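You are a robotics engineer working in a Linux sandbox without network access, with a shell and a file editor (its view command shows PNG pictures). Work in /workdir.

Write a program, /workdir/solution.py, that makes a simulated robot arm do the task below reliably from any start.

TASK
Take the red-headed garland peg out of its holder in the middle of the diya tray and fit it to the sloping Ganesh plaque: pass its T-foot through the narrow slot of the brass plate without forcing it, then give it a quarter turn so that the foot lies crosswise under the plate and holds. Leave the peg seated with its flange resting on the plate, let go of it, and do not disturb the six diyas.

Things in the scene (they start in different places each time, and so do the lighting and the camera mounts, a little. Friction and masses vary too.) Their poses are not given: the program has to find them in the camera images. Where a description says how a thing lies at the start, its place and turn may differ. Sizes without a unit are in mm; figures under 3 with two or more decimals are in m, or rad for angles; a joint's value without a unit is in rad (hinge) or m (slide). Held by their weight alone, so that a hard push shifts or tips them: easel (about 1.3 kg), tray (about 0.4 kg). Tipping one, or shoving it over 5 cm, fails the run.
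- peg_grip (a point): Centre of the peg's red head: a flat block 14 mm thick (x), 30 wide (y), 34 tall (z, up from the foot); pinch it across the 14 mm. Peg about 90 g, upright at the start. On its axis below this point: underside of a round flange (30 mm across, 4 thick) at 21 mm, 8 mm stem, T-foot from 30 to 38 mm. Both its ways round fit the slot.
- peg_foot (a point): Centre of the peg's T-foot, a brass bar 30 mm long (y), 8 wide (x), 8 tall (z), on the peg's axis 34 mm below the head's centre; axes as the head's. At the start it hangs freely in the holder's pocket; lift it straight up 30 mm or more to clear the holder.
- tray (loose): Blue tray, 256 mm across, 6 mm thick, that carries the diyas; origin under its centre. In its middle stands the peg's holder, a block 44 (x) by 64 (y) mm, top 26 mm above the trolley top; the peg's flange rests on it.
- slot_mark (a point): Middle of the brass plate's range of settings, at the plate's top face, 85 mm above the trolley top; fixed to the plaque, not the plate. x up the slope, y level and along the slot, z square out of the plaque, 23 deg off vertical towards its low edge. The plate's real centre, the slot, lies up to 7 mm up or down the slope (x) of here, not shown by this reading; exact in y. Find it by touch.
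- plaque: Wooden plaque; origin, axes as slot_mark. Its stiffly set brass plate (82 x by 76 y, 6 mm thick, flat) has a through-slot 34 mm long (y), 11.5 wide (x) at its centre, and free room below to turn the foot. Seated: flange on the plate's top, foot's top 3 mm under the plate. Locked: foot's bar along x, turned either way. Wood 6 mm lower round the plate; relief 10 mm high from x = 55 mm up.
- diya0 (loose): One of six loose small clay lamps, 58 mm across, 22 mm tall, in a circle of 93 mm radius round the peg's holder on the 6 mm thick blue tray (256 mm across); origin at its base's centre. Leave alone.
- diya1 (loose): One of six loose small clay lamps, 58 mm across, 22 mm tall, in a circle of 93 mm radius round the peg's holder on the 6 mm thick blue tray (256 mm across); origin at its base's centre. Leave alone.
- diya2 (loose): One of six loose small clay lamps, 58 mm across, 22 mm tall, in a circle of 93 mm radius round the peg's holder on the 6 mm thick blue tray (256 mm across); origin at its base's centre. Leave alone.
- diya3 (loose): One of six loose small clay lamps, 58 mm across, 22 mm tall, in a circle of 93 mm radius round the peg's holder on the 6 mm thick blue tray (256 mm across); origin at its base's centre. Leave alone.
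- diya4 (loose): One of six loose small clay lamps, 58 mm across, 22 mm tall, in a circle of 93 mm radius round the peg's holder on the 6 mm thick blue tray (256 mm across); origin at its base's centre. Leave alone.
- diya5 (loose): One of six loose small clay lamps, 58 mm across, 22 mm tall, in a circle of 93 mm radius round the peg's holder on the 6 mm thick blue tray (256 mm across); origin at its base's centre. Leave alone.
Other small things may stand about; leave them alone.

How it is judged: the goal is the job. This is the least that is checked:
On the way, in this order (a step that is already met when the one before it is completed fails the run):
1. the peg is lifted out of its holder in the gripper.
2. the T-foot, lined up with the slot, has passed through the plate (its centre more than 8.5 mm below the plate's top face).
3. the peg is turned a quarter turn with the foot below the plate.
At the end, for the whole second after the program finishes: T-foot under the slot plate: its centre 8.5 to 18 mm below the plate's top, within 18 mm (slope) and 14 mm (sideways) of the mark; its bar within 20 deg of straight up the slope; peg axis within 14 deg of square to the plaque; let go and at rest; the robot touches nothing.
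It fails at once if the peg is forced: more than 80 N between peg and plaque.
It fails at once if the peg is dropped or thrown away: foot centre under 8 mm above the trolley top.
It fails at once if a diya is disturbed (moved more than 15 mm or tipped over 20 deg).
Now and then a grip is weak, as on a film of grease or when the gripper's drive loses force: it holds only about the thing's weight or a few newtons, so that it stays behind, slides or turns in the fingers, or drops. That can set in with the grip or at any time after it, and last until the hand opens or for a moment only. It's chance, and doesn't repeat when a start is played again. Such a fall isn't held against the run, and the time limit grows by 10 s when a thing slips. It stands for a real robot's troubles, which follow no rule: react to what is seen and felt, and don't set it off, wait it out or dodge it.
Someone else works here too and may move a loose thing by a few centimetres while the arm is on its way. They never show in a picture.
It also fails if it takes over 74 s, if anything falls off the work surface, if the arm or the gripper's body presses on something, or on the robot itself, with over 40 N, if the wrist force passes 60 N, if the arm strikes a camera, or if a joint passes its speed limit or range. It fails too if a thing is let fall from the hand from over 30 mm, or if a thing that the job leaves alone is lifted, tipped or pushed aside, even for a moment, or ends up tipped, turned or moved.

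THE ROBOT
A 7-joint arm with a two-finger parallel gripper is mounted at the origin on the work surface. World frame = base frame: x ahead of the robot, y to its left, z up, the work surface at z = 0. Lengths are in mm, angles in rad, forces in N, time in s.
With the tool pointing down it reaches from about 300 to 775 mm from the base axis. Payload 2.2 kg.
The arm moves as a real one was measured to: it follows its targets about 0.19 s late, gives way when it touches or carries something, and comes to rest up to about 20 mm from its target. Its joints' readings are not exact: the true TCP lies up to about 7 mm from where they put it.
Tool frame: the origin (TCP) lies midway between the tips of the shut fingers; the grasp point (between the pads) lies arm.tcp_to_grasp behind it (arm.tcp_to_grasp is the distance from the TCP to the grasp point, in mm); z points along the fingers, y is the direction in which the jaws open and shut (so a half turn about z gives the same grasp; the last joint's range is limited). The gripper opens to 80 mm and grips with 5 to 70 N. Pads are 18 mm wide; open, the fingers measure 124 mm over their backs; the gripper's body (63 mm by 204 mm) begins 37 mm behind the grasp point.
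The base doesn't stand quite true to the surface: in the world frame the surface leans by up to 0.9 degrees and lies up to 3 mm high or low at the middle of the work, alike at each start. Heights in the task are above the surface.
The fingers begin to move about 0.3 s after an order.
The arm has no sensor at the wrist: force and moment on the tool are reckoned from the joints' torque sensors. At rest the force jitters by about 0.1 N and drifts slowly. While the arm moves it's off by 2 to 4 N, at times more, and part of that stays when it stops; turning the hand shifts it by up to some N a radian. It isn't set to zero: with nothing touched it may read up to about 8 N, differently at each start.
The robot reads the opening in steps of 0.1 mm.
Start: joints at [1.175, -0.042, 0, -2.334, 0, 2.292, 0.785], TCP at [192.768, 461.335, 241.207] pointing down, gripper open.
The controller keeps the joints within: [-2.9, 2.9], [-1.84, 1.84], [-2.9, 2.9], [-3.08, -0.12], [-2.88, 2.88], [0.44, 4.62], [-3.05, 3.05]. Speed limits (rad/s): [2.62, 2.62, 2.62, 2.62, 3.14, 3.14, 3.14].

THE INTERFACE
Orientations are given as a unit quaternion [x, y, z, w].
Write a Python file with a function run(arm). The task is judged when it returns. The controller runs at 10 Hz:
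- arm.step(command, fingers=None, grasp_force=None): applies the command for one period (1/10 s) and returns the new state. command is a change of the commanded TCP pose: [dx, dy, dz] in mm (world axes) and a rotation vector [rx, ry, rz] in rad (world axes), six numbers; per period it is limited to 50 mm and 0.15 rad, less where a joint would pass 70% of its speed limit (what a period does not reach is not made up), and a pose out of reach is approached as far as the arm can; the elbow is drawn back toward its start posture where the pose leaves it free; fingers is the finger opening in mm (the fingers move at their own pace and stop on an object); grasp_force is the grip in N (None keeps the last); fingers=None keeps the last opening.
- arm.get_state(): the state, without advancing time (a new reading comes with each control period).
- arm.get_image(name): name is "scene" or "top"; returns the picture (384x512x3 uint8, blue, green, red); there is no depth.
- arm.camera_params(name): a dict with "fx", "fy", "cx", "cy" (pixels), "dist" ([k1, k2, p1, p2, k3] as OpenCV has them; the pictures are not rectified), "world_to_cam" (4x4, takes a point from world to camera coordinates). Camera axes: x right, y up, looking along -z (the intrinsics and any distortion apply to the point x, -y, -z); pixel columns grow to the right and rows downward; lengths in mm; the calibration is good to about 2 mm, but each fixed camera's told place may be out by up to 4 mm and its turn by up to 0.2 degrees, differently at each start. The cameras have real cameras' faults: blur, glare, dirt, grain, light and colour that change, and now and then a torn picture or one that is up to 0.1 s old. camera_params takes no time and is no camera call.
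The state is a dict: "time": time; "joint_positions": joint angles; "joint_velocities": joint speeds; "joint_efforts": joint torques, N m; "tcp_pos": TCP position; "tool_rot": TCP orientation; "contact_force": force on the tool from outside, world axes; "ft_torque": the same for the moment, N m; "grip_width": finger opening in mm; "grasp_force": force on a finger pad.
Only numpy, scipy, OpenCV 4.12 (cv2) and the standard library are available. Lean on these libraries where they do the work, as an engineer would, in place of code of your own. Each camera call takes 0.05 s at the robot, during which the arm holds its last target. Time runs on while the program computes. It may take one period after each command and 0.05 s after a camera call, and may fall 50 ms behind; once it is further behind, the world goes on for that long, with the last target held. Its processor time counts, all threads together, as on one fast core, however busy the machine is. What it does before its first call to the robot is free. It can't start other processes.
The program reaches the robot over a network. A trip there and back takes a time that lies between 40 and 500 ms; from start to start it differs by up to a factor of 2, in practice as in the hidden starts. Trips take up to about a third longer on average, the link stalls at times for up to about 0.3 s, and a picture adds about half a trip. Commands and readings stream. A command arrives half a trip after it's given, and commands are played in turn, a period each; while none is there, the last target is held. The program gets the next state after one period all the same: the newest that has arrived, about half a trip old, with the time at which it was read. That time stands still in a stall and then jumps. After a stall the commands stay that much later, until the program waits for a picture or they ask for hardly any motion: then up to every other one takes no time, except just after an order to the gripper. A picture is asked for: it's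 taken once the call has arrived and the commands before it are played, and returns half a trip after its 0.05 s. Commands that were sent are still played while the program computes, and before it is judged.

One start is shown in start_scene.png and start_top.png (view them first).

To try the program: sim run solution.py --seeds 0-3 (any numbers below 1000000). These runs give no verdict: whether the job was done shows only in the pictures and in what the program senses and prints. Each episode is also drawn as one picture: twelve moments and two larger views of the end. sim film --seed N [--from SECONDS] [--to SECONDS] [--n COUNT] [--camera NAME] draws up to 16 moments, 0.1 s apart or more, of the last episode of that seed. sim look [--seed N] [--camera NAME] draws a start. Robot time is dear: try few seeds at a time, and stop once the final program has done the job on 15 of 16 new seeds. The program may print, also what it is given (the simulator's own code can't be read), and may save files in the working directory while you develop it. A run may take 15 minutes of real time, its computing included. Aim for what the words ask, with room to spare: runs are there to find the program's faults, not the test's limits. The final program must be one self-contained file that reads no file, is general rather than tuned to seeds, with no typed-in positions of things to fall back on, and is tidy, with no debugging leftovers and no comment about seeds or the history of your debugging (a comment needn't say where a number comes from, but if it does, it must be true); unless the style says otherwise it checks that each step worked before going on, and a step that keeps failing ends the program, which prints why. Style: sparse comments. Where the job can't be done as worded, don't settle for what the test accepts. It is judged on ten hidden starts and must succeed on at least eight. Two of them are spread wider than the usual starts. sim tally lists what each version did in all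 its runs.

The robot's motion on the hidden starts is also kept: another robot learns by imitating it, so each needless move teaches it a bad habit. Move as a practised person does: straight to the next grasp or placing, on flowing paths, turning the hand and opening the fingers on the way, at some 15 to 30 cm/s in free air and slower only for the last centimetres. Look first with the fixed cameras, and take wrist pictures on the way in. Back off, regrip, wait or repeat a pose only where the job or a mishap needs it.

View /workdir/start_scene.png

View /workdir/start_top.png

```bash
cd /workdir; ls -la; sim --help; sim run --help; nproc; python3 -c "import cv2,scipy,matplotlib;print(1)"
```

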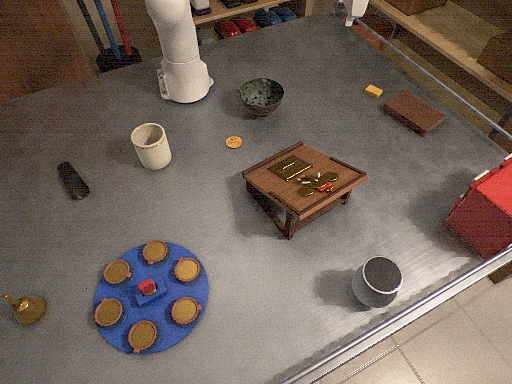

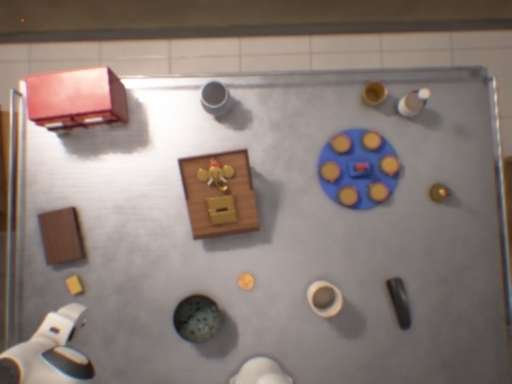

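```text
total 620
drwxr-xr-x  3 agent agent   4096 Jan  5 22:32 .
drwxr-xr-x 23 root  root    4096 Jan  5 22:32 ..
drwxr-xr-x  2 agent agent   4096 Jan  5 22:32 pics
-rw-r--r--  1 agent agent 422597 Jan  1  1970 start_scene.png
-rw-r--r--  1 agent agent 192937 Jan  1  1970 start_top.png
usage: sim [-h] {run,look,film,tally} ...

positional arguments:
  {run,look,film,tally}

options:
  -h, --help            show this help message and exit
usage: sim run [-h] [--seeds SEEDS] [--film] program

positional arguments:
  program

options:
  -h, --help     show this help message and exit
  --seeds SEEDS
  --film
4
Traceback (most recent call last):
  File "<string>", line 1, in <module>
    import cv2,scipy,matplotlib;print(1)
    ^^^^^^^^^^^^^^^^^^^^^^^^^^^
ModuleNotFoundError: No module named 'matplotlib'
```

```bash
cd /workdir; mkdir -p data; cat > cap.py <<'E'
import numpy as np, pickle, time, os
def run(arm):
    d={'cam':{n:arm.camera_params(n) for n in('scene','top')},'img':{'scene':[],'top':[]},'st':arm.get_state()}
    for i in range(3):
        for n in('scene','top'):
            d['img'][n].append(arm.get_image(n))
            print(arm.get_state()['time'],end=' ')
    k=int(abs(d['cam']['top']['world_to_cam'][0][3])*1e4)%100000
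    print(k);print(d['cam']);print(d['st'])
    pickle.dump(d,open(f'/workdir/data/c{k}.pkl','wb'))
E
sim run cap.py --seeds 0-7; ls data pics; sim look --help; sim film --help
```

```text
seed 0: ran (2.3 s)
  peaks (forces smoothed over 0.04 s; joint_speed as a share of its limit): {'wrist_N': 0.03, 'joint_speed': 0.0}
  printed:
    0.1333 0.2667 0.4583 0.625 0.8 0.9583 32742
    {'scene': {'fx': 345.69066666666663, 'fy': 345.25333333333333, 'cx': 259.22266666666667, 'cy': 191.72933333333333, 'dist': array([-0.0562 ,  0.06441,  0.0006 ,  0.00081, -0.02084]), 'world_to_cam': array([[ 4.22008770e-01,  9.06591748e-01,  8.40234372e-06,
            -2.17156721e+02],
           [-7.57430559e-01,  3.52570737e-01,  5.49538738e-01,
             3.73277470e+02],
           [ 4.98204322e-01, -2.31916531e-01,  8.35468237e-01,
            -1.20873859e+03],
           [ 0.00000000e+00,  0.00000000e+00,  0.00000000e+00,
             1.00000000e+00]])}, 'top': {'fx': 430.112, 'fy': 430.112, 'cx': 255.5, 'cy': 191.5, 'dist': array([0., 0., 0., 0., 0.]), 'world_to_cam': array([[-5.94531778e-03, -9.99960138e-01,  6.66145139e-03,
            -2.32742463e+01],
           [ 9.96169388e-01, -5.34133651e-03,  8.72812751e-02,
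            -5.56644071e+02],
           [-8.72422149e-02,  7.15484887e-03,  9.96161435e-01,
            -1.28530653e+03],
           [ 0.00000000e+00,  0.00000000e+00,  0.00000000e+00,
             1.00000000e+00]])}}
    {'time': 0.0, 'joint_positions': array([ 1.17487013e+00, -3.93812908e-02,  1.57605714e-04, -2.33403521e+00,
           -3.86669409e-09,  2.29230460e+00,  7.85456412e-01]), 'joint_velocities': array([-0.00062215, -0.00025708, -0.00053549,  0.00010276,  0.00030895,
            0.00112782,  0.00013335]), 'joint_efforts': array([  0.70645235, -27.84917947,   0.67910177,  21.05966223,
             0.62401776,   2.02102379,  -0.08913258]), 'tcp_pos': array([192.69461521, 461.19513705, 240.09514709]), 'tool_rot': array([ 8.32337220e-01,  5.54268321e-01, -9.75954570e-04,  6.53718798e-04]), 'contact_force': array([ 1.62656598,  1.44431072, -2.31192755]), 'ft_torque': array([ 0.17853104, -0.37328994, -0.108535  ]), 'grasp_force': 0.0, 'grip_width': 80.446}
seed 1: ran (2.18 s)
  peaks (forces smoothed over 0.04 s; joint_speed as a share of its limit): {'wrist_N': 0.03, 'joint_speed': 0.0}
  printed:
    0.1167 0.2583 0.4083 0.5667 0.7 0.8417 26132
    {'scene': {'fx': 345.69066666666663, 'fy': 345.25333333333333, 'cx': 259.22266666666667, 'cy': 191.72933333333333, 'dist': array([-0.0562 ,  0.06441,  0.0006 ,  0.00081, -0.02084]), 'world_to_cam': array([[ 4.67913832e-01,  8.83766493e-01,  3.66492799e-03,
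            -2.51077793e+02],
           [-7.20520829e-01,  3.79074826e-01,  5.80647924e-01,
             3.48898211e+02],
           [ 5.11767898e-01, -2.74333852e-01,  8.14146520e-01,
            -1.19149982e+03],
           [ 0.00000000e+00,  0.00000000e+00,  0.00000000e+00,
             1.00000000e+00]])}, 'top': {'fx': 430.112, 'fy': 430.112, 'cx': 255.5, 'cy': 191.5, 'dist': array([0., 0., 0., 0., 0.]), 'world_to_cam': array([[-2.01929295e-02, -9.99791467e-01,  3.04446273e-03,
            -2.61326195e+00],
           [ 9.95195269e-01, -1.98081190e-02,  9.58854288e-02,
            -5.54812787e+02],
           [-9.58051284e-02,  4.96604261e-03,  9.95387721e-01,
            -1.30446393e+03],
           [ 0.00000000e+00,  0.00000000e+00,  0.00000000e+00,
             1.00000000e+00]])}}
    {'time': 0.0, 'joint_positions': array([ 1.17490641e+00, -3.93480472e-02,  1.07018114e-04, -2.33407131e+00,
            1.02431500e-05,  2.29240054e+00,  7.85384714e-01]), 'joint_velocities': array([-5.28520346e-04, -1.92858033e-05,  6.86131963e-04,  6.56689129e-04,
            3.89328445e-04,  6.41789642e-04,  3.16798189e-04]), 'joint_efforts': array([  0.63054191, -27.33520516,   0.61860434,  22.10904928,
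             0.42429934,   2.78174838,  -0.10148554]), 'tcp_pos': array([192.70121208, 461.19572884, 240.07140516]), 'tool_rot': array([ 8.32323196e-01,  5.54289408e-01, -9.67596782e-04,  6.42277145e-04]), 'contact_force': array([-0.24959866, -2.57611027, -0.62851758]), 'ft_torque': array([-0.10729416,  0.03141755, -0.11535043]), 'grasp_force': 0.0, 'grip_width': 80.446}
seed 2: ran (1.99 s)
  peaks (forces smoothed over 0.04 s; joint_speed as a share of its limit): {'wrist_N': 0.03, 'joint_speed': 0.0}
  printed:
    0.1 0.2167 0.3333 0.4417 0.5583 0.675 50772
    {'scene': {'fx': 345.69066666666663, 'fy': 345.25333333333333, 'cx': 259.22266666666667, 'cy': 191.72933333333333, 'dist': array([-0.0562 ,  0.06441,  0.0006 ,  0.00081, -0.02084]), 'world_to_cam': array([[ 4.05625155e-01,  9.13909558e-01, -1.54127787e-02,
            -1.99572936e+02],
           [-7.58632447e-01,  3.46017696e-01,  5.52040365e-01,
             3.91376732e+02],
           [ 5.09848060e-01, -2.12228825e-01,  8.33674926e-01,
            -1.21351155e+03],
           [ 0.00000000e+00,  0.00000000e+00,  0.00000000e+00,
             1.00000000e+00]])}, 'top': {'fx': 430.112, 'fy': 430.112, 'cx': 255.5, 'cy': 191.5, 'dist': array([0., 0., 0., 0., 0.]), 'world_to_cam': array([[ 1.48050956e-02, -9.99467167e-01,  2.90893694e-02,
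            -3.50772880e+01],
           [ 9.95713561e-01,  1.73933914e-02,  9.08403747e-02,
            -5.58159501e+02],
           [-9.12979347e-02,  2.76197792e-02,  9.95440523e-01,
            -1.30892469e+03],
           [ 0.00000000e+00,  0.00000000e+00,  0.00000000e+00,
             1.00000000e+00]])}}
    {'time': 0.0, 'joint_positions': array([ 1.17495523e+00, -3.93468056e-02,  1.30348214e-04, -2.33403859e+00,
           -2.92223131e-05,  2.29242964e+00,  7.85408888e-01]), 'joint_velocities': array([ 0.0004173 ,  0.00023619,  0.00037852, -0.00036404,  0.00031028,
            0.00031508,  0.00011887]), 'joint_efforts': array([ 6.97924025e-02, -2.80983930e+01,  4.53310931e-02,  2.19511189e+01,
            3.37189572e-01,  2.52999502e+00, -3.23222543e-03]), 'tcp_pos': array([192.6795092 , 461.22619993, 240.08739708]), 'tool_rot': array([ 8.32302697e-01,  5.54320251e-01, -9.33895858e-04,  6.38231374e-04]), 'contact_force': array([-0.13665136,  0.00430275, -2.3031748 ]), 'ft_torque': array([ 0.08260559,  0.15664412, -0.00708   ]), 'grasp_force': 0.0, 'grip_width': 80.446}
seed 3: ran (1.98 s)
  peaks (forces smoothed over 0.04 s; joint_speed as a share of its limit): {'wrist_N': 0.03, 'joint_speed': 0.0}
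  printed:
    0.1 0.2083 0.325 0.4417 0.5583 0.6583 15324
    {'scene': {'fx': 345.69066666666663, 'fy': 345.25333333333333, 'cx': 259.22266666666667, 'cy': 191.72933333333333, 'dist': array([-0.0562 ,  0.06441,  0.0006 ,  0.00081, -0.02084]), 'world_to_cam': array([[ 4.23351349e-01,  9.05941679e-01, -6.58094473e-03,
            -2.10909285e+02],
           [-7.51025271e-01,  3.55002201e-01,  5.56717594e-01,
             3.85876986e+02],
           [ 5.06689922e-01, -2.30744689e-01,  8.30675756e-01,
            -1.21582412e+03],
           [ 0.00000000e+00,  0.00000000e+00,  0.00000000e+00,
             1.00000000e+00]])}, 'top': {'fx': 430.112, 'fy': 430.112, 'cx': 255.5, 'cy': 191.5, 'dist': array([0., 0., 0., 0., 0.]), 'world_to_cam': array([[ 2.33464027e-02, -9.99720399e-01, -3.75095323e-03,
            -1.15324526e+01],
           [ 9.97658674e-01,  2.30566789e-02,  6.43860139e-02,
            -5.36163313e+02],
           [-6.42815269e-02, -5.24535284e-03,  9.97918018e-01,
            -1.32442472e+03],
           [ 0.00000000e+00,  0.00000000e+00,  0.00000000e+00,
             1.00000000e+00]])}}
    {'time': 0.0, 'joint_positions': array([ 1.17492005e+00, -3.93533325e-02,  9.41177557e-05, -2.33404271e+00,
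            5.90643793e-05,  2.29238143e+00,  7.85420327e-01]), 'joint_velocities': array([ 8.30709756e-05,  3.62560980e-04, -1.31563466e-04, -2.14959962e-04,
            6.86968214e-08, -2.33836534e-04,  3.53683577e-05]), 'joint_efforts': array([ 4.91498254e-01, -2.60166308e+01,  4.51312924e-01,  1.97622402e+01,
            5.15920377e-01,  1.94337282e+00,  1.74014409e-03]), 'tcp_pos': array([192.69914155, 461.20535046, 240.08466897]), 'tool_rot': array([ 8.32341814e-01,  5.54261467e-01, -9.71725280e-04,  6.22751056e-04]), 'contact_force': array([1.04631656, 0.79051916, 1.64998934]), 'ft_torque': array([ 0.10386401, -0.10751308, -0.02236869]), 'grasp_force': 0.0, 'grip_width': 80.446}
seed 4: ran (2.07 s)
  peaks (forces smoothed over 0.04 s; joint_speed as a share of its limit): {'wrist_N': 0.03, 'joint_speed': 0.0}
  printed:
    0.1 0.2333 0.35 0.4833 0.6083 0.7417 44487
    {'scene': {'fx': 345.69066666666663, 'fy': 345.25333333333333, 'cx': 259.22266666666667, 'cy': 191.72933333333333, 'dist': array([-0.0562 ,  0.06441,  0.0006 ,  0.00081, -0.02084]), 'world_to_cam': array([[ 4.16721749e-01,  9.08992633e-01, -8.68196056e-03,
            -2.24394790e+02],
           [-7.37874254e-01,  3.43820975e-01,  5.80800071e-01,
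             3.41965196e+02],
           [ 5.30928026e-01, -2.35625826e-01,  8.13999939e-01,
            -1.21879758e+03],
           [ 0.00000000e+00,  0.00000000e+00,  0.00000000e+00,
             1.00000000e+00]])}, 'top': {'fx': 430.112, 'fy': 430.112, 'cx': 255.5, 'cy': 191.5, 'dist': array([0., 0., 0., 0., 0.]), 'world_to_cam': array([[ 1.33972826e-02, -9.99876162e-01, -8.25667451e-03,
            -1.44487543e+01],
           [ 9.95003823e-01,  1.25140782e-02,  9.90494294e-02,
            -5.59671921e+02],
           [-9.89338387e-02, -9.54241590e-03,  9.95048259e-01,
            -1.30713735e+03],
           [ 0.00000000e+00,  0.00000000e+00,  0.00000000e+00,
             1.00000000e+00]])}}
    {'time': 0.0, 'joint_positions': array([ 1.17491496e+00, -3.93465200e-02,  1.20104998e-04, -2.33401363e+00,
            1.78099329e-05,  2.29237896e+00,  7.85341609e-01]), 'joint_velocities': array([-1.66977238e-04, -2.76238211e-04, -2.99161700e-04,  2.53772050e-04,
            2.45645837e-04,  2.74965008e-05,  3.37081798e-05]), 'joint_efforts': array([ -1.07406072, -27.56983297,  -1.09157141,  22.24426777,
            -0.07821684,   2.97593379,  -0.2148111 ]), 'tcp_pos': array([192.6978197 , 461.21761318, 240.09354971]), 'tool_rot': array([ 8.32306660e-01,  5.54314274e-01, -9.54645006e-04,  6.30537061e-04]), 'contact_force': array([-3.50532637, -1.01612791, -0.64475205]), 'ft_torque': array([-0.10770172,  0.53211645, -0.20338721]), 'grasp_force': 0.0, 'grip_width': 80.446}
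seed 5: ran (2.01 s)
  peaks (forces smoothed over 0.04 s; joint_speed as a share of its limit): {'wrist_N': 0.03, 'joint_speed': 0.0}
  printed:
    0.0917 0.2083 0.3333 0.4583 0.575 0.6917 56522
    {'scene': {'fx': 345.69066666666663, 'fy': 345.25333333333333, 'cx': 259.22266666666667, 'cy': 191.72933333333333, 'dist': array([-0.0562 ,  0.06441,  0.0006 ,  0.00081, -0.02084]), 'world_to_cam': array([[ 4.34610889e-01,  9.00574327e-01,  8.90258385e-03,
            -2.27969894e+02],
           [-7.50923942e-01,  3.56897893e-01,  5.55641186e-01,
             3.79188655e+02],
           [ 4.97218874e-01, -2.48172873e-01,  8.31374535e-01,
            -1.20305456e+03],
           [ 0.00000000e+00,  0.00000000e+00,  0.00000000e+00,
             1.00000000e+00]])}, 'top': {'fx': 430.112, 'fy': 430.112, 'cx': 255.5, 'cy': 191.5, 'dist': array([0., 0., 0., 0., 0.]), 'world_to_cam': array([[-1.49203444e-02, -9.99679192e-01,  2.04669757e-02,
            -1.56522714e+01],
           [ 9.96490895e-01, -1.31804779e-02,  8.26569542e-02,
            -5.45474448e+02],
           [-8.23606727e-02,  2.16284251e-02,  9.96367869e-01,
            -1.30229952e+03],
           [ 0.00000000e+00,  0.00000000e+00,  0.00000000e+00,
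             1.00000000e+00]])}}
    {'time': 0.0, 'joint_positions': array([ 1.17492278e+00, -3.93849831e-02,  1.10672921e-04, -2.33409803e+00,
            2.47007952e-05,  2.29233338e+00,  7.85330623e-01]), 'joint_velocities': array([-2.95908041e-04, -5.59483996e-04,  1.89509048e-04,  9.27785705e-05,
            2.82307782e-04, -6.51814907e-04, -3.37533235e-04]), 'joint_efforts': array([ -0.0285418 , -27.59947506,  -0.06129608,  21.99611566,
             0.76755046,   2.92178525,   0.29885745]), 'tcp_pos': array([192.68196741, 461.17959165, 240.07250775]), 'tool_rot': array([ 8.32305277e-01,  5.54316255e-01, -9.94270477e-04,  6.53590752e-04]), 'contact_force': array([-0.36916892, -1.44422183, -0.53537847]), 'ft_torque': array([-0.41239669,  0.0046623 ,  0.28023846]), 'grasp_force': 0.0, 'grip_width': 80.446}
seed 6: ran (2.2 s)
  peaks (forces smoothed over 0.04 s; joint_speed as a share of its limit): {'wrist_N': 0.03, 'joint_speed': 0.0}
  printed:
    0.1167 0.2667 0.4083 0.5667 0.7167 0.8667 55481
    {'scene': {'fx': 345.69066666666663, 'fy': 345.25333333333333, 'cx': 259.22266666666667, 'cy': 191.72933333333333, 'dist': array([-0.0562 ,  0.06441,  0.0006 ,  0.00081, -0.02084]), 'world_to_cam': array([[ 4.52015068e-01,  8.92010175e-01, -4.75568922e-04,
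            -2.43055746e+02],
           [-7.38378669e-01,  3.74463236e-01,  5.60869170e-01,
             3.57978838e+02],
           [ 5.00479090e-01, -2.53170166e-01,  8.27904311e-01,
            -1.20605120e+03],
           [ 0.00000000e+00,  0.00000000e+00,  0.00000000e+00,
             1.00000000e+00]])}, 'top': {'fx': 430.112, 'fy': 430.112, 'cx': 255.5, 'cy': 191.5, 'dist': array([0., 0., 0., 0., 0.]), 'world_to_cam': array([[ 1.19256590e-02, -9.99907195e-01,  6.58629420e-03,
            -3.55481337e+01],
           [ 9.97349377e-01,  1.23674510e-02,  7.17026275e-02,
            -5.59005390e+02],
           [-7.17774288e-02,  5.71373533e-03,  9.97404308e-01,
            -1.30726847e+03],
           [ 0.00000000e+00,  0.00000000e+00,  0.00000000e+00,
             1.00000000e+00]])}}
    {'time': 0.0, 'joint_positions': array([ 1.17486688e+00, -3.93909411e-02,  1.09362718e-04, -2.33405827e+00,
           -4.12773498e-05,  2.29242338e+00,  7.85393385e-01]), 'joint_velocities': array([ 6.03645929e-05, -3.26364157e-04, -2.09532907e-04,  3.01133930e-04,
            1.30391947e-04, -1.16234231e-05,  9.43461851e-05]), 'joint_efforts': array([ -0.55409189, -26.61243986,  -0.58255223,  19.91991594,
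             0.46922435,   1.77905198,   0.20608501]), 'tcp_pos': array([192.72897124, 461.19970158, 240.10044917]), 'tool_rot': array([ 8.32326499e-01,  5.54284529e-01, -9.24087207e-04,  6.36553144e-04]), 'contact_force': array([-0.05944512,  2.45583061,  0.13432336]), 'ft_torque': array([ 0.3449127 , -0.0011867 ,  0.20146359]), 'grasp_force': 0.0, 'grip_width': 80.446}
seed 7: ran (2.2 s)
  peaks (forces smoothed over 0.04 s; joint_speed as a share of its limit): {'wrist_N': 0.03, 'joint_speed': 0.0}
  printed:
    0.1167 0.2583 0.4167 0.5667 0.725 0.8667 77766
    {'scene': {'fx': 345.69066666666663, 'fy': 345.25333333333333, 'cx': 259.22266666666667, 'cy': 191.72933333333333, 'dist': array([-0.0562 ,  0.06441,  0.0006 ,  0.00081, -0.02084]), 'world_to_cam': array([[ 4.65582671e-01,  8.84804625e-01, -1.88029656e-02,
            -2.30783121e+02],
           [-7.28463065e-01,  3.95208060e-01,  5.59599994e-01,
             3.70984188e+02],
           [ 5.02567746e-01, -2.46842794e-01,  8.28549513e-01,
            -1.18154593e+03],
           [ 0.00000000e+00,  0.00000000e+00,  0.00000000e+00,
             1.00000000e+00]])}, 'top': {'fx': 430.112, 'fy': 430.112, 'cx': 255.5, 'cy': 191.5, 'dist': array([0., 0., 0., 0., 0.]), 'world_to_cam': array([[ 2.89338062e-02, -9.99552865e-01, -7.54347927e-03,
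            -1.77766338e+01],
           [ 9.94865481e-01,  2.80642868e-02,  9.72371902e-02,
            -5.51696044e+02],
           [-9.69820097e-02, -1.03181891e-02,  9.95232649e-01,
            -1.28781029e+03],
           [ 0.00000000e+00,  0.00000000e+00,  0.00000000e+00,
             1.00000000e+00]])}}
    {'time': 0.0, 'joint_positions': array([ 1.17488017e+00, -3.93452828e-02,  1.01633785e-04, -2.33411196e+00,
            1.81023513e-05,  2.29234512e+00,  7.85391478e-01]), 'joint_velocities': array([ 4.71385870e-05,  6.43086542e-05,  5.20256183e-04, -2.64203923e-04,
            2.36021681e-04,  4.06261598e-04, -2.06071828e-04]), 'joint_efforts': array([ 7.59907645e-01, -2.71059673e+01,  6.85269021e-01,  2.15108622e+01,
            5.93822705e-01,  2.60573977e+00,  1.61227845e-02]), 'tcp_pos': array([192.70376247, 461.16306017, 240.04770539]), 'tool_rot': array([ 8.32335226e-01,  5.54271238e-01, -1.01042620e-03,  6.67112696e-04]), 'contact_force': array([ 0.62139059, -1.62469076, -0.02015823]), 'ft_torque': array([-0.19316061, -0.0686447 ,  0.00792067]), 'grasp_force': 0.0, 'grip_width': 80.446}
8 run
data:
c15324.pkl
c26132.pkl
c32742.pkl
c44487.pkl
c50772.pkl
c55481.pkl
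c56522.pkl
c77766.pkl

pics:
usage: sim look [-h] [--seed SEED] [--camera CAMERA]

options:
  -h, --help       show this help message and exit
  --seed SEED
  --camera CAMERA
usage: sim film [-h] [--seed SEED] [--from START] [--to STOP] [--n N]
                [--camera CAMERA]

options:
  -h, --help       show this help message and exit
  --seed SEED
  --from START
  --to STOP
  --n N
  --camera CAMERA
```

```bash
cd /workdir; i=0; for k in 32742 26132 50772 15324 44487 56522 55481 77766; do mv data/c$k.pkl data/s$i.pkl; i=$((i+1)); done; ls . pics
cat > mont.py <<'E'
import pickle,cv2,numpy as np
D=[pickle.load(open(f'data/s{i}.pkl','rb')) for i in range(8)]
for n in('scene','top'):
    im=[d['img'][n][0] for d in D]+[D[0]['img'][n][1]]
    cv2.imwrite(f'm_{n}.png',np.vstack([np.hstack(im[i:i+3]) for i in(0,3,6)]))
E
python3 mont.py
```

View /workdir/m_scene.png

View /workdir/m_top.png

```text
.:
cap.py
data
pics
start_scene.png
start_top.png

pics:
```

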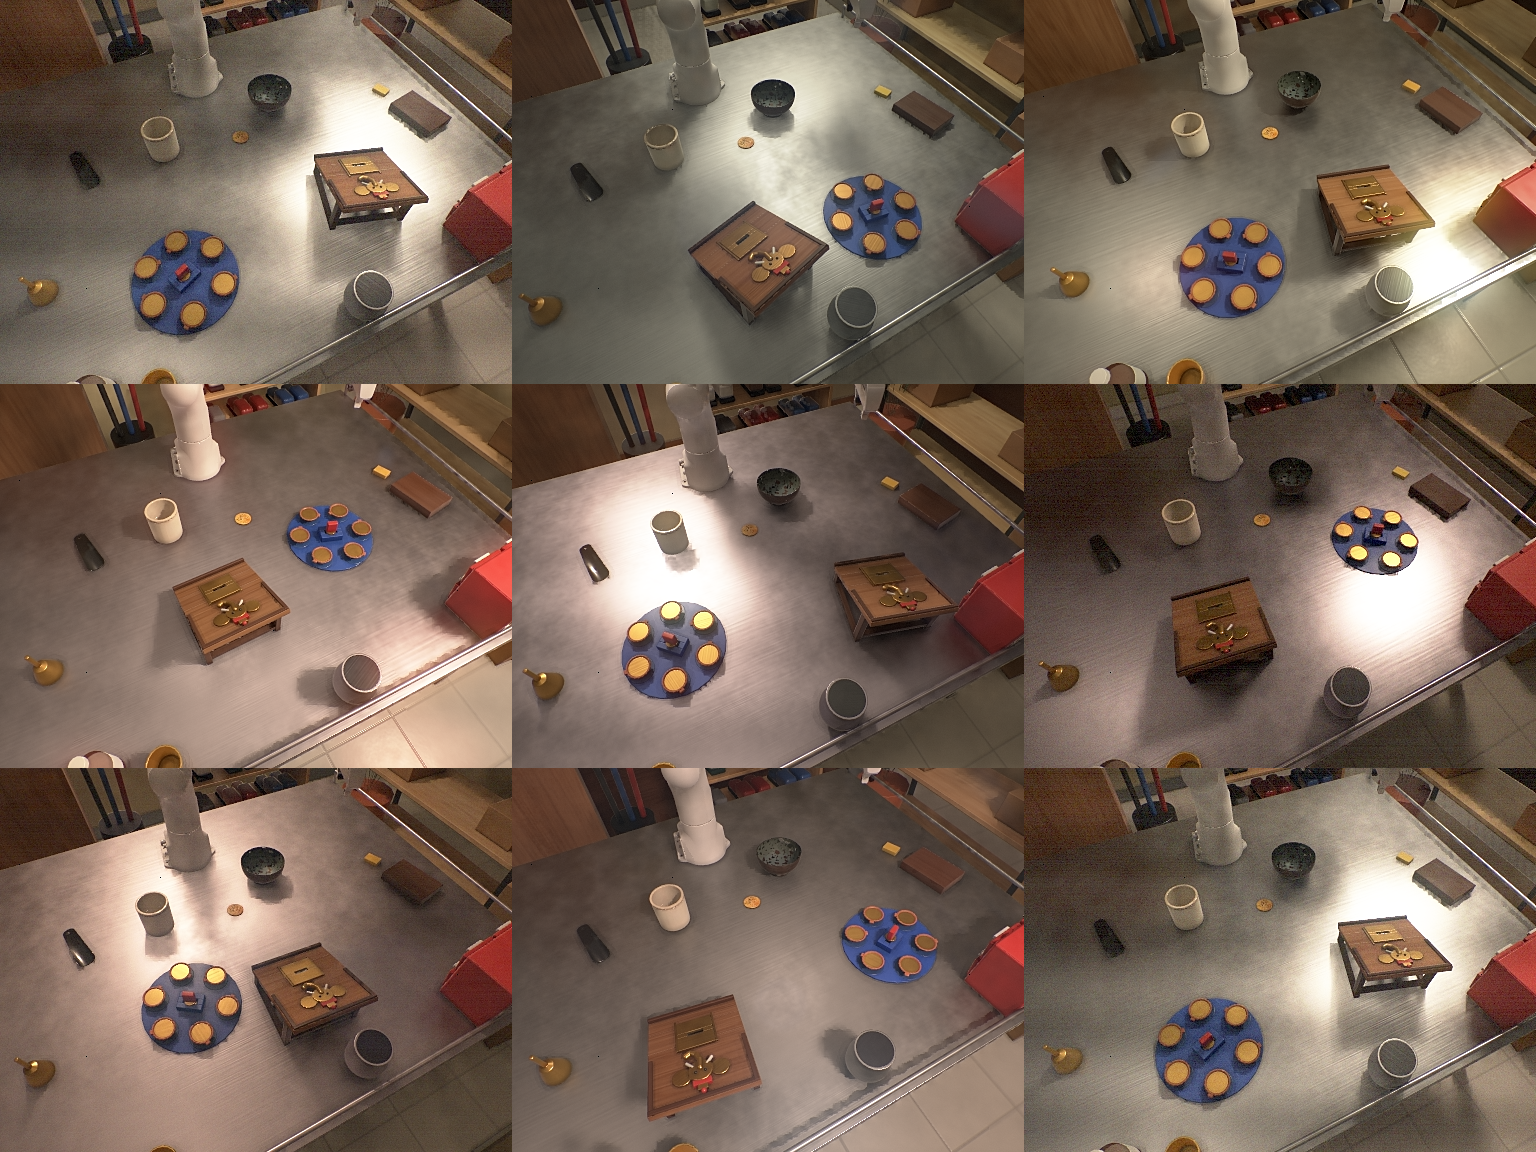

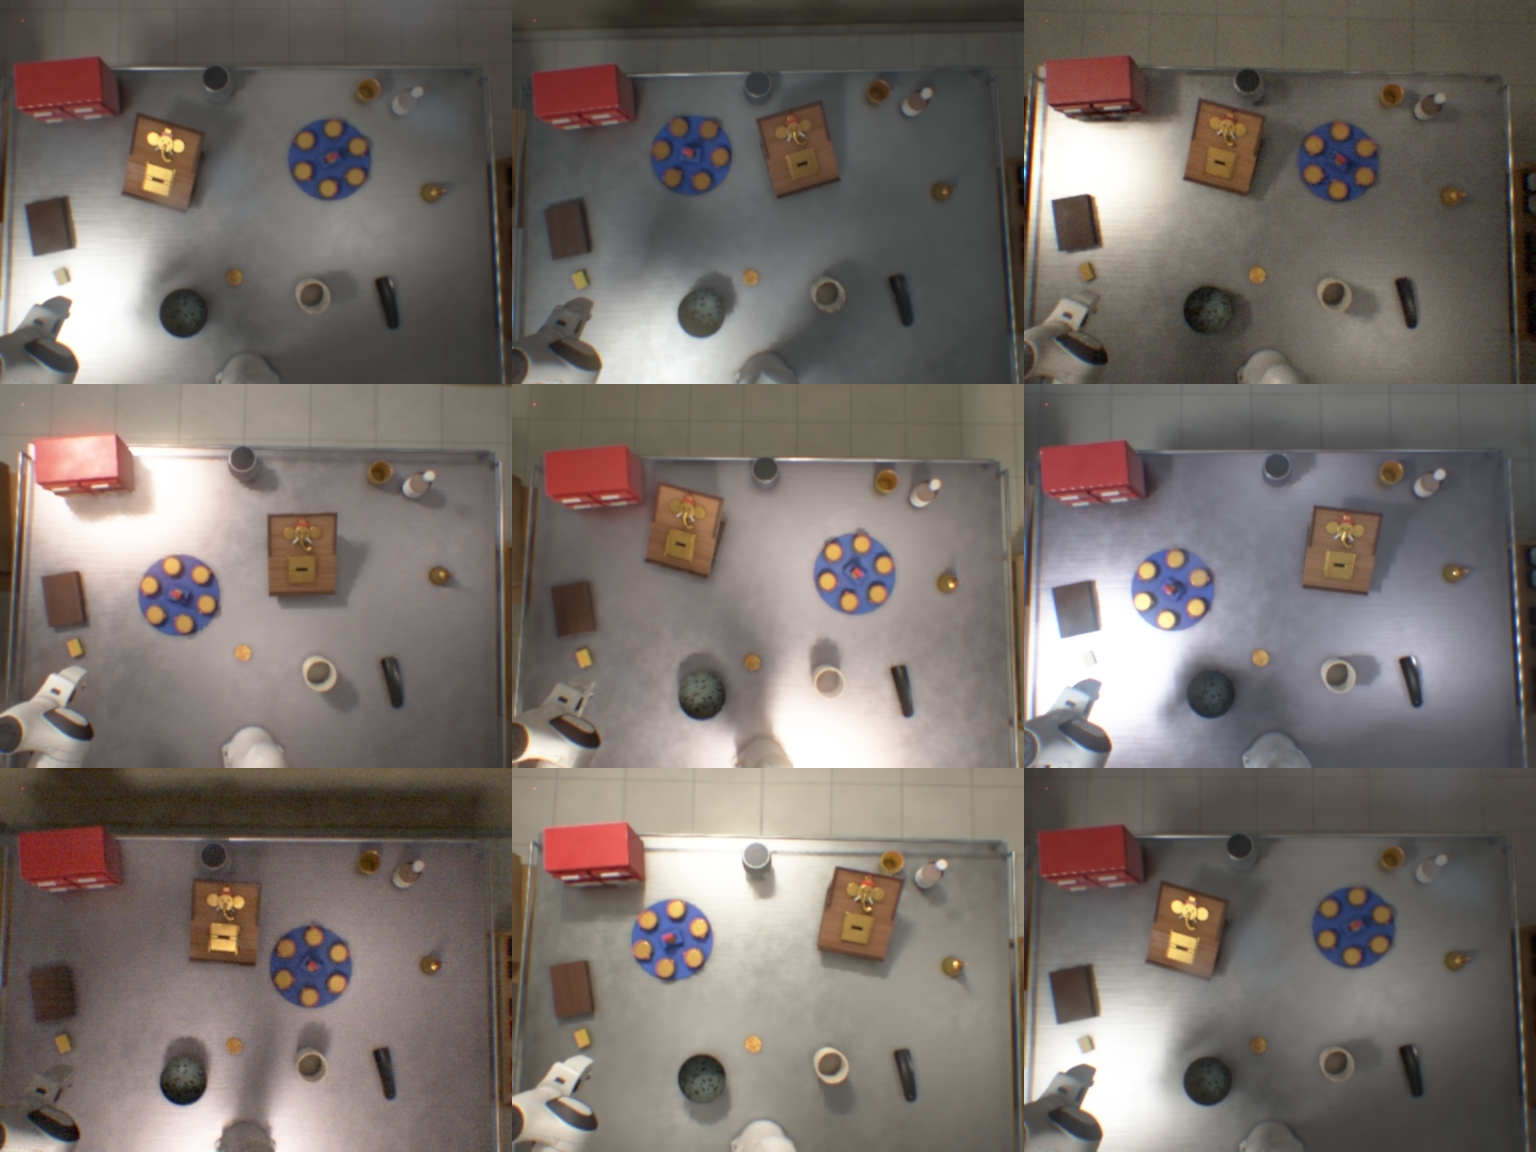

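```bash
cd /workdir; cat > common.py <<'E'
import pickle,cv2,numpy as np
from scipy.spatial.transform import Rotation as Ro
def load(i): return pickle.load(open(f'data/s{i}.pkl','rb'))
class Cam:
    def __init__(s,p):
        s.K=np.array([[p['fx'],0,p['cx']],[0,p['fy'],p['cy']],[0,0,1.]]);s.d=np.array(p['dist'],float)
        T=np.diag([1,-1,-1,1.])@np.array(p['world_to_cam']);s.R=T[:3,:3];s.t=T[:3,3];s.c=-s.R.T@s.t
    def proj(s,P):
        P=np.asarray(P,float);return cv2.projectPoints(P.reshape(-1,3),cv2.Rodrigues(s.R)[0],s.t,s.K,s.d)[0].reshape(P.shape[:-1]+(2,))
    def at(s,uv,z):
        n=cv2.undistortPoints(np.array(uv,float).reshape(-1,1,2),s.K,s.d)[0,0];r=s.R.T@np.r_[n,1];return s.c+r*(z-s.c[2])/r[2]
E
cat > z.py <<'E'
from common import *
pl=[(158,179),(290,164),(196,163),(301,185),(168,161),(315,181),(223,169),(345,160)]
tr=[(330,158),(179,154),(315,161),(179,211),(343,189),(149,204),(311,197),(160,171)]
rows=[]
for i in range(8):
    d=load(i);C={n:Cam(d['cam'][n]) for n in d['cam']}
    p=C['top'].at(pl[i],85);t=C['top'].at(tr[i],6);t[2]=35;print(p.round(),t.round(),C['scene'].c.round(),C['top'].c.round())
    r=[]
    for P,w in((p,140),(t,56)):
      for n in C:
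        im=np.mean(d['img'][n],0).astype(np.float32);u=C[n].proj(P+([25,0,10] if w>100 else [0,0,0])).round()
        ww=int(w*(.8 if n=='top' else 1))|1
        r.append(cv2.resize(cv2.getRectSubPix(im,(ww,ww),tuple(u)),(450,450),interpolation=cv2.INTER_CUBIC))
    rows.append(np.hstack(r))
cv2.imwrite('z0.png',np.vstack(rows[:4]));cv2.imwrite('z1.png',np.vstack(rows[4:]))
E
python3 z.py
```

View /workdir/z0.png

View /workdir/z1.png

```text
[589. 257.  85.] [ 662. -259.   35.] [ 977. -215.  805.] [ 442.  -17. 1329.]
[ 629. -118.   85.] [681. 226.  35.] [ 979. -237.  768.] [ 427.   -7. 1352.]
[635. 154.  85.] [ 661. -215.   35.] [ 997. -211.  793.] [ 437.   11. 1355.]
[ 554. -134.   85.] [470. 240.  35.] [ 995. -226.  794.] [ 450.   -6. 1356.]
[643. 256.  85.] [ 573. -283.   35.] [ 993. -201.  792.] [ 428.  -20. 1356.]
[ 569. -198.   85.] [512. 307.  35.] [ 982. -229.  792.] [ 436.    5. 1343.]
[620.  68.  85.] [ 545. -202.   35.] [ 978. -223.  798.] [ 464.  -21. 1344.]
[ 647. -263.   85.] [610. 298.  35.] [ 972. -234.  767.] [ 424.  -16. 1335.]
[ WARN:0@0.469] global loadsave.cpp:1063 imwrite_ Unsupported depth image for selected encoder is fallbacked to CV_8U.
```

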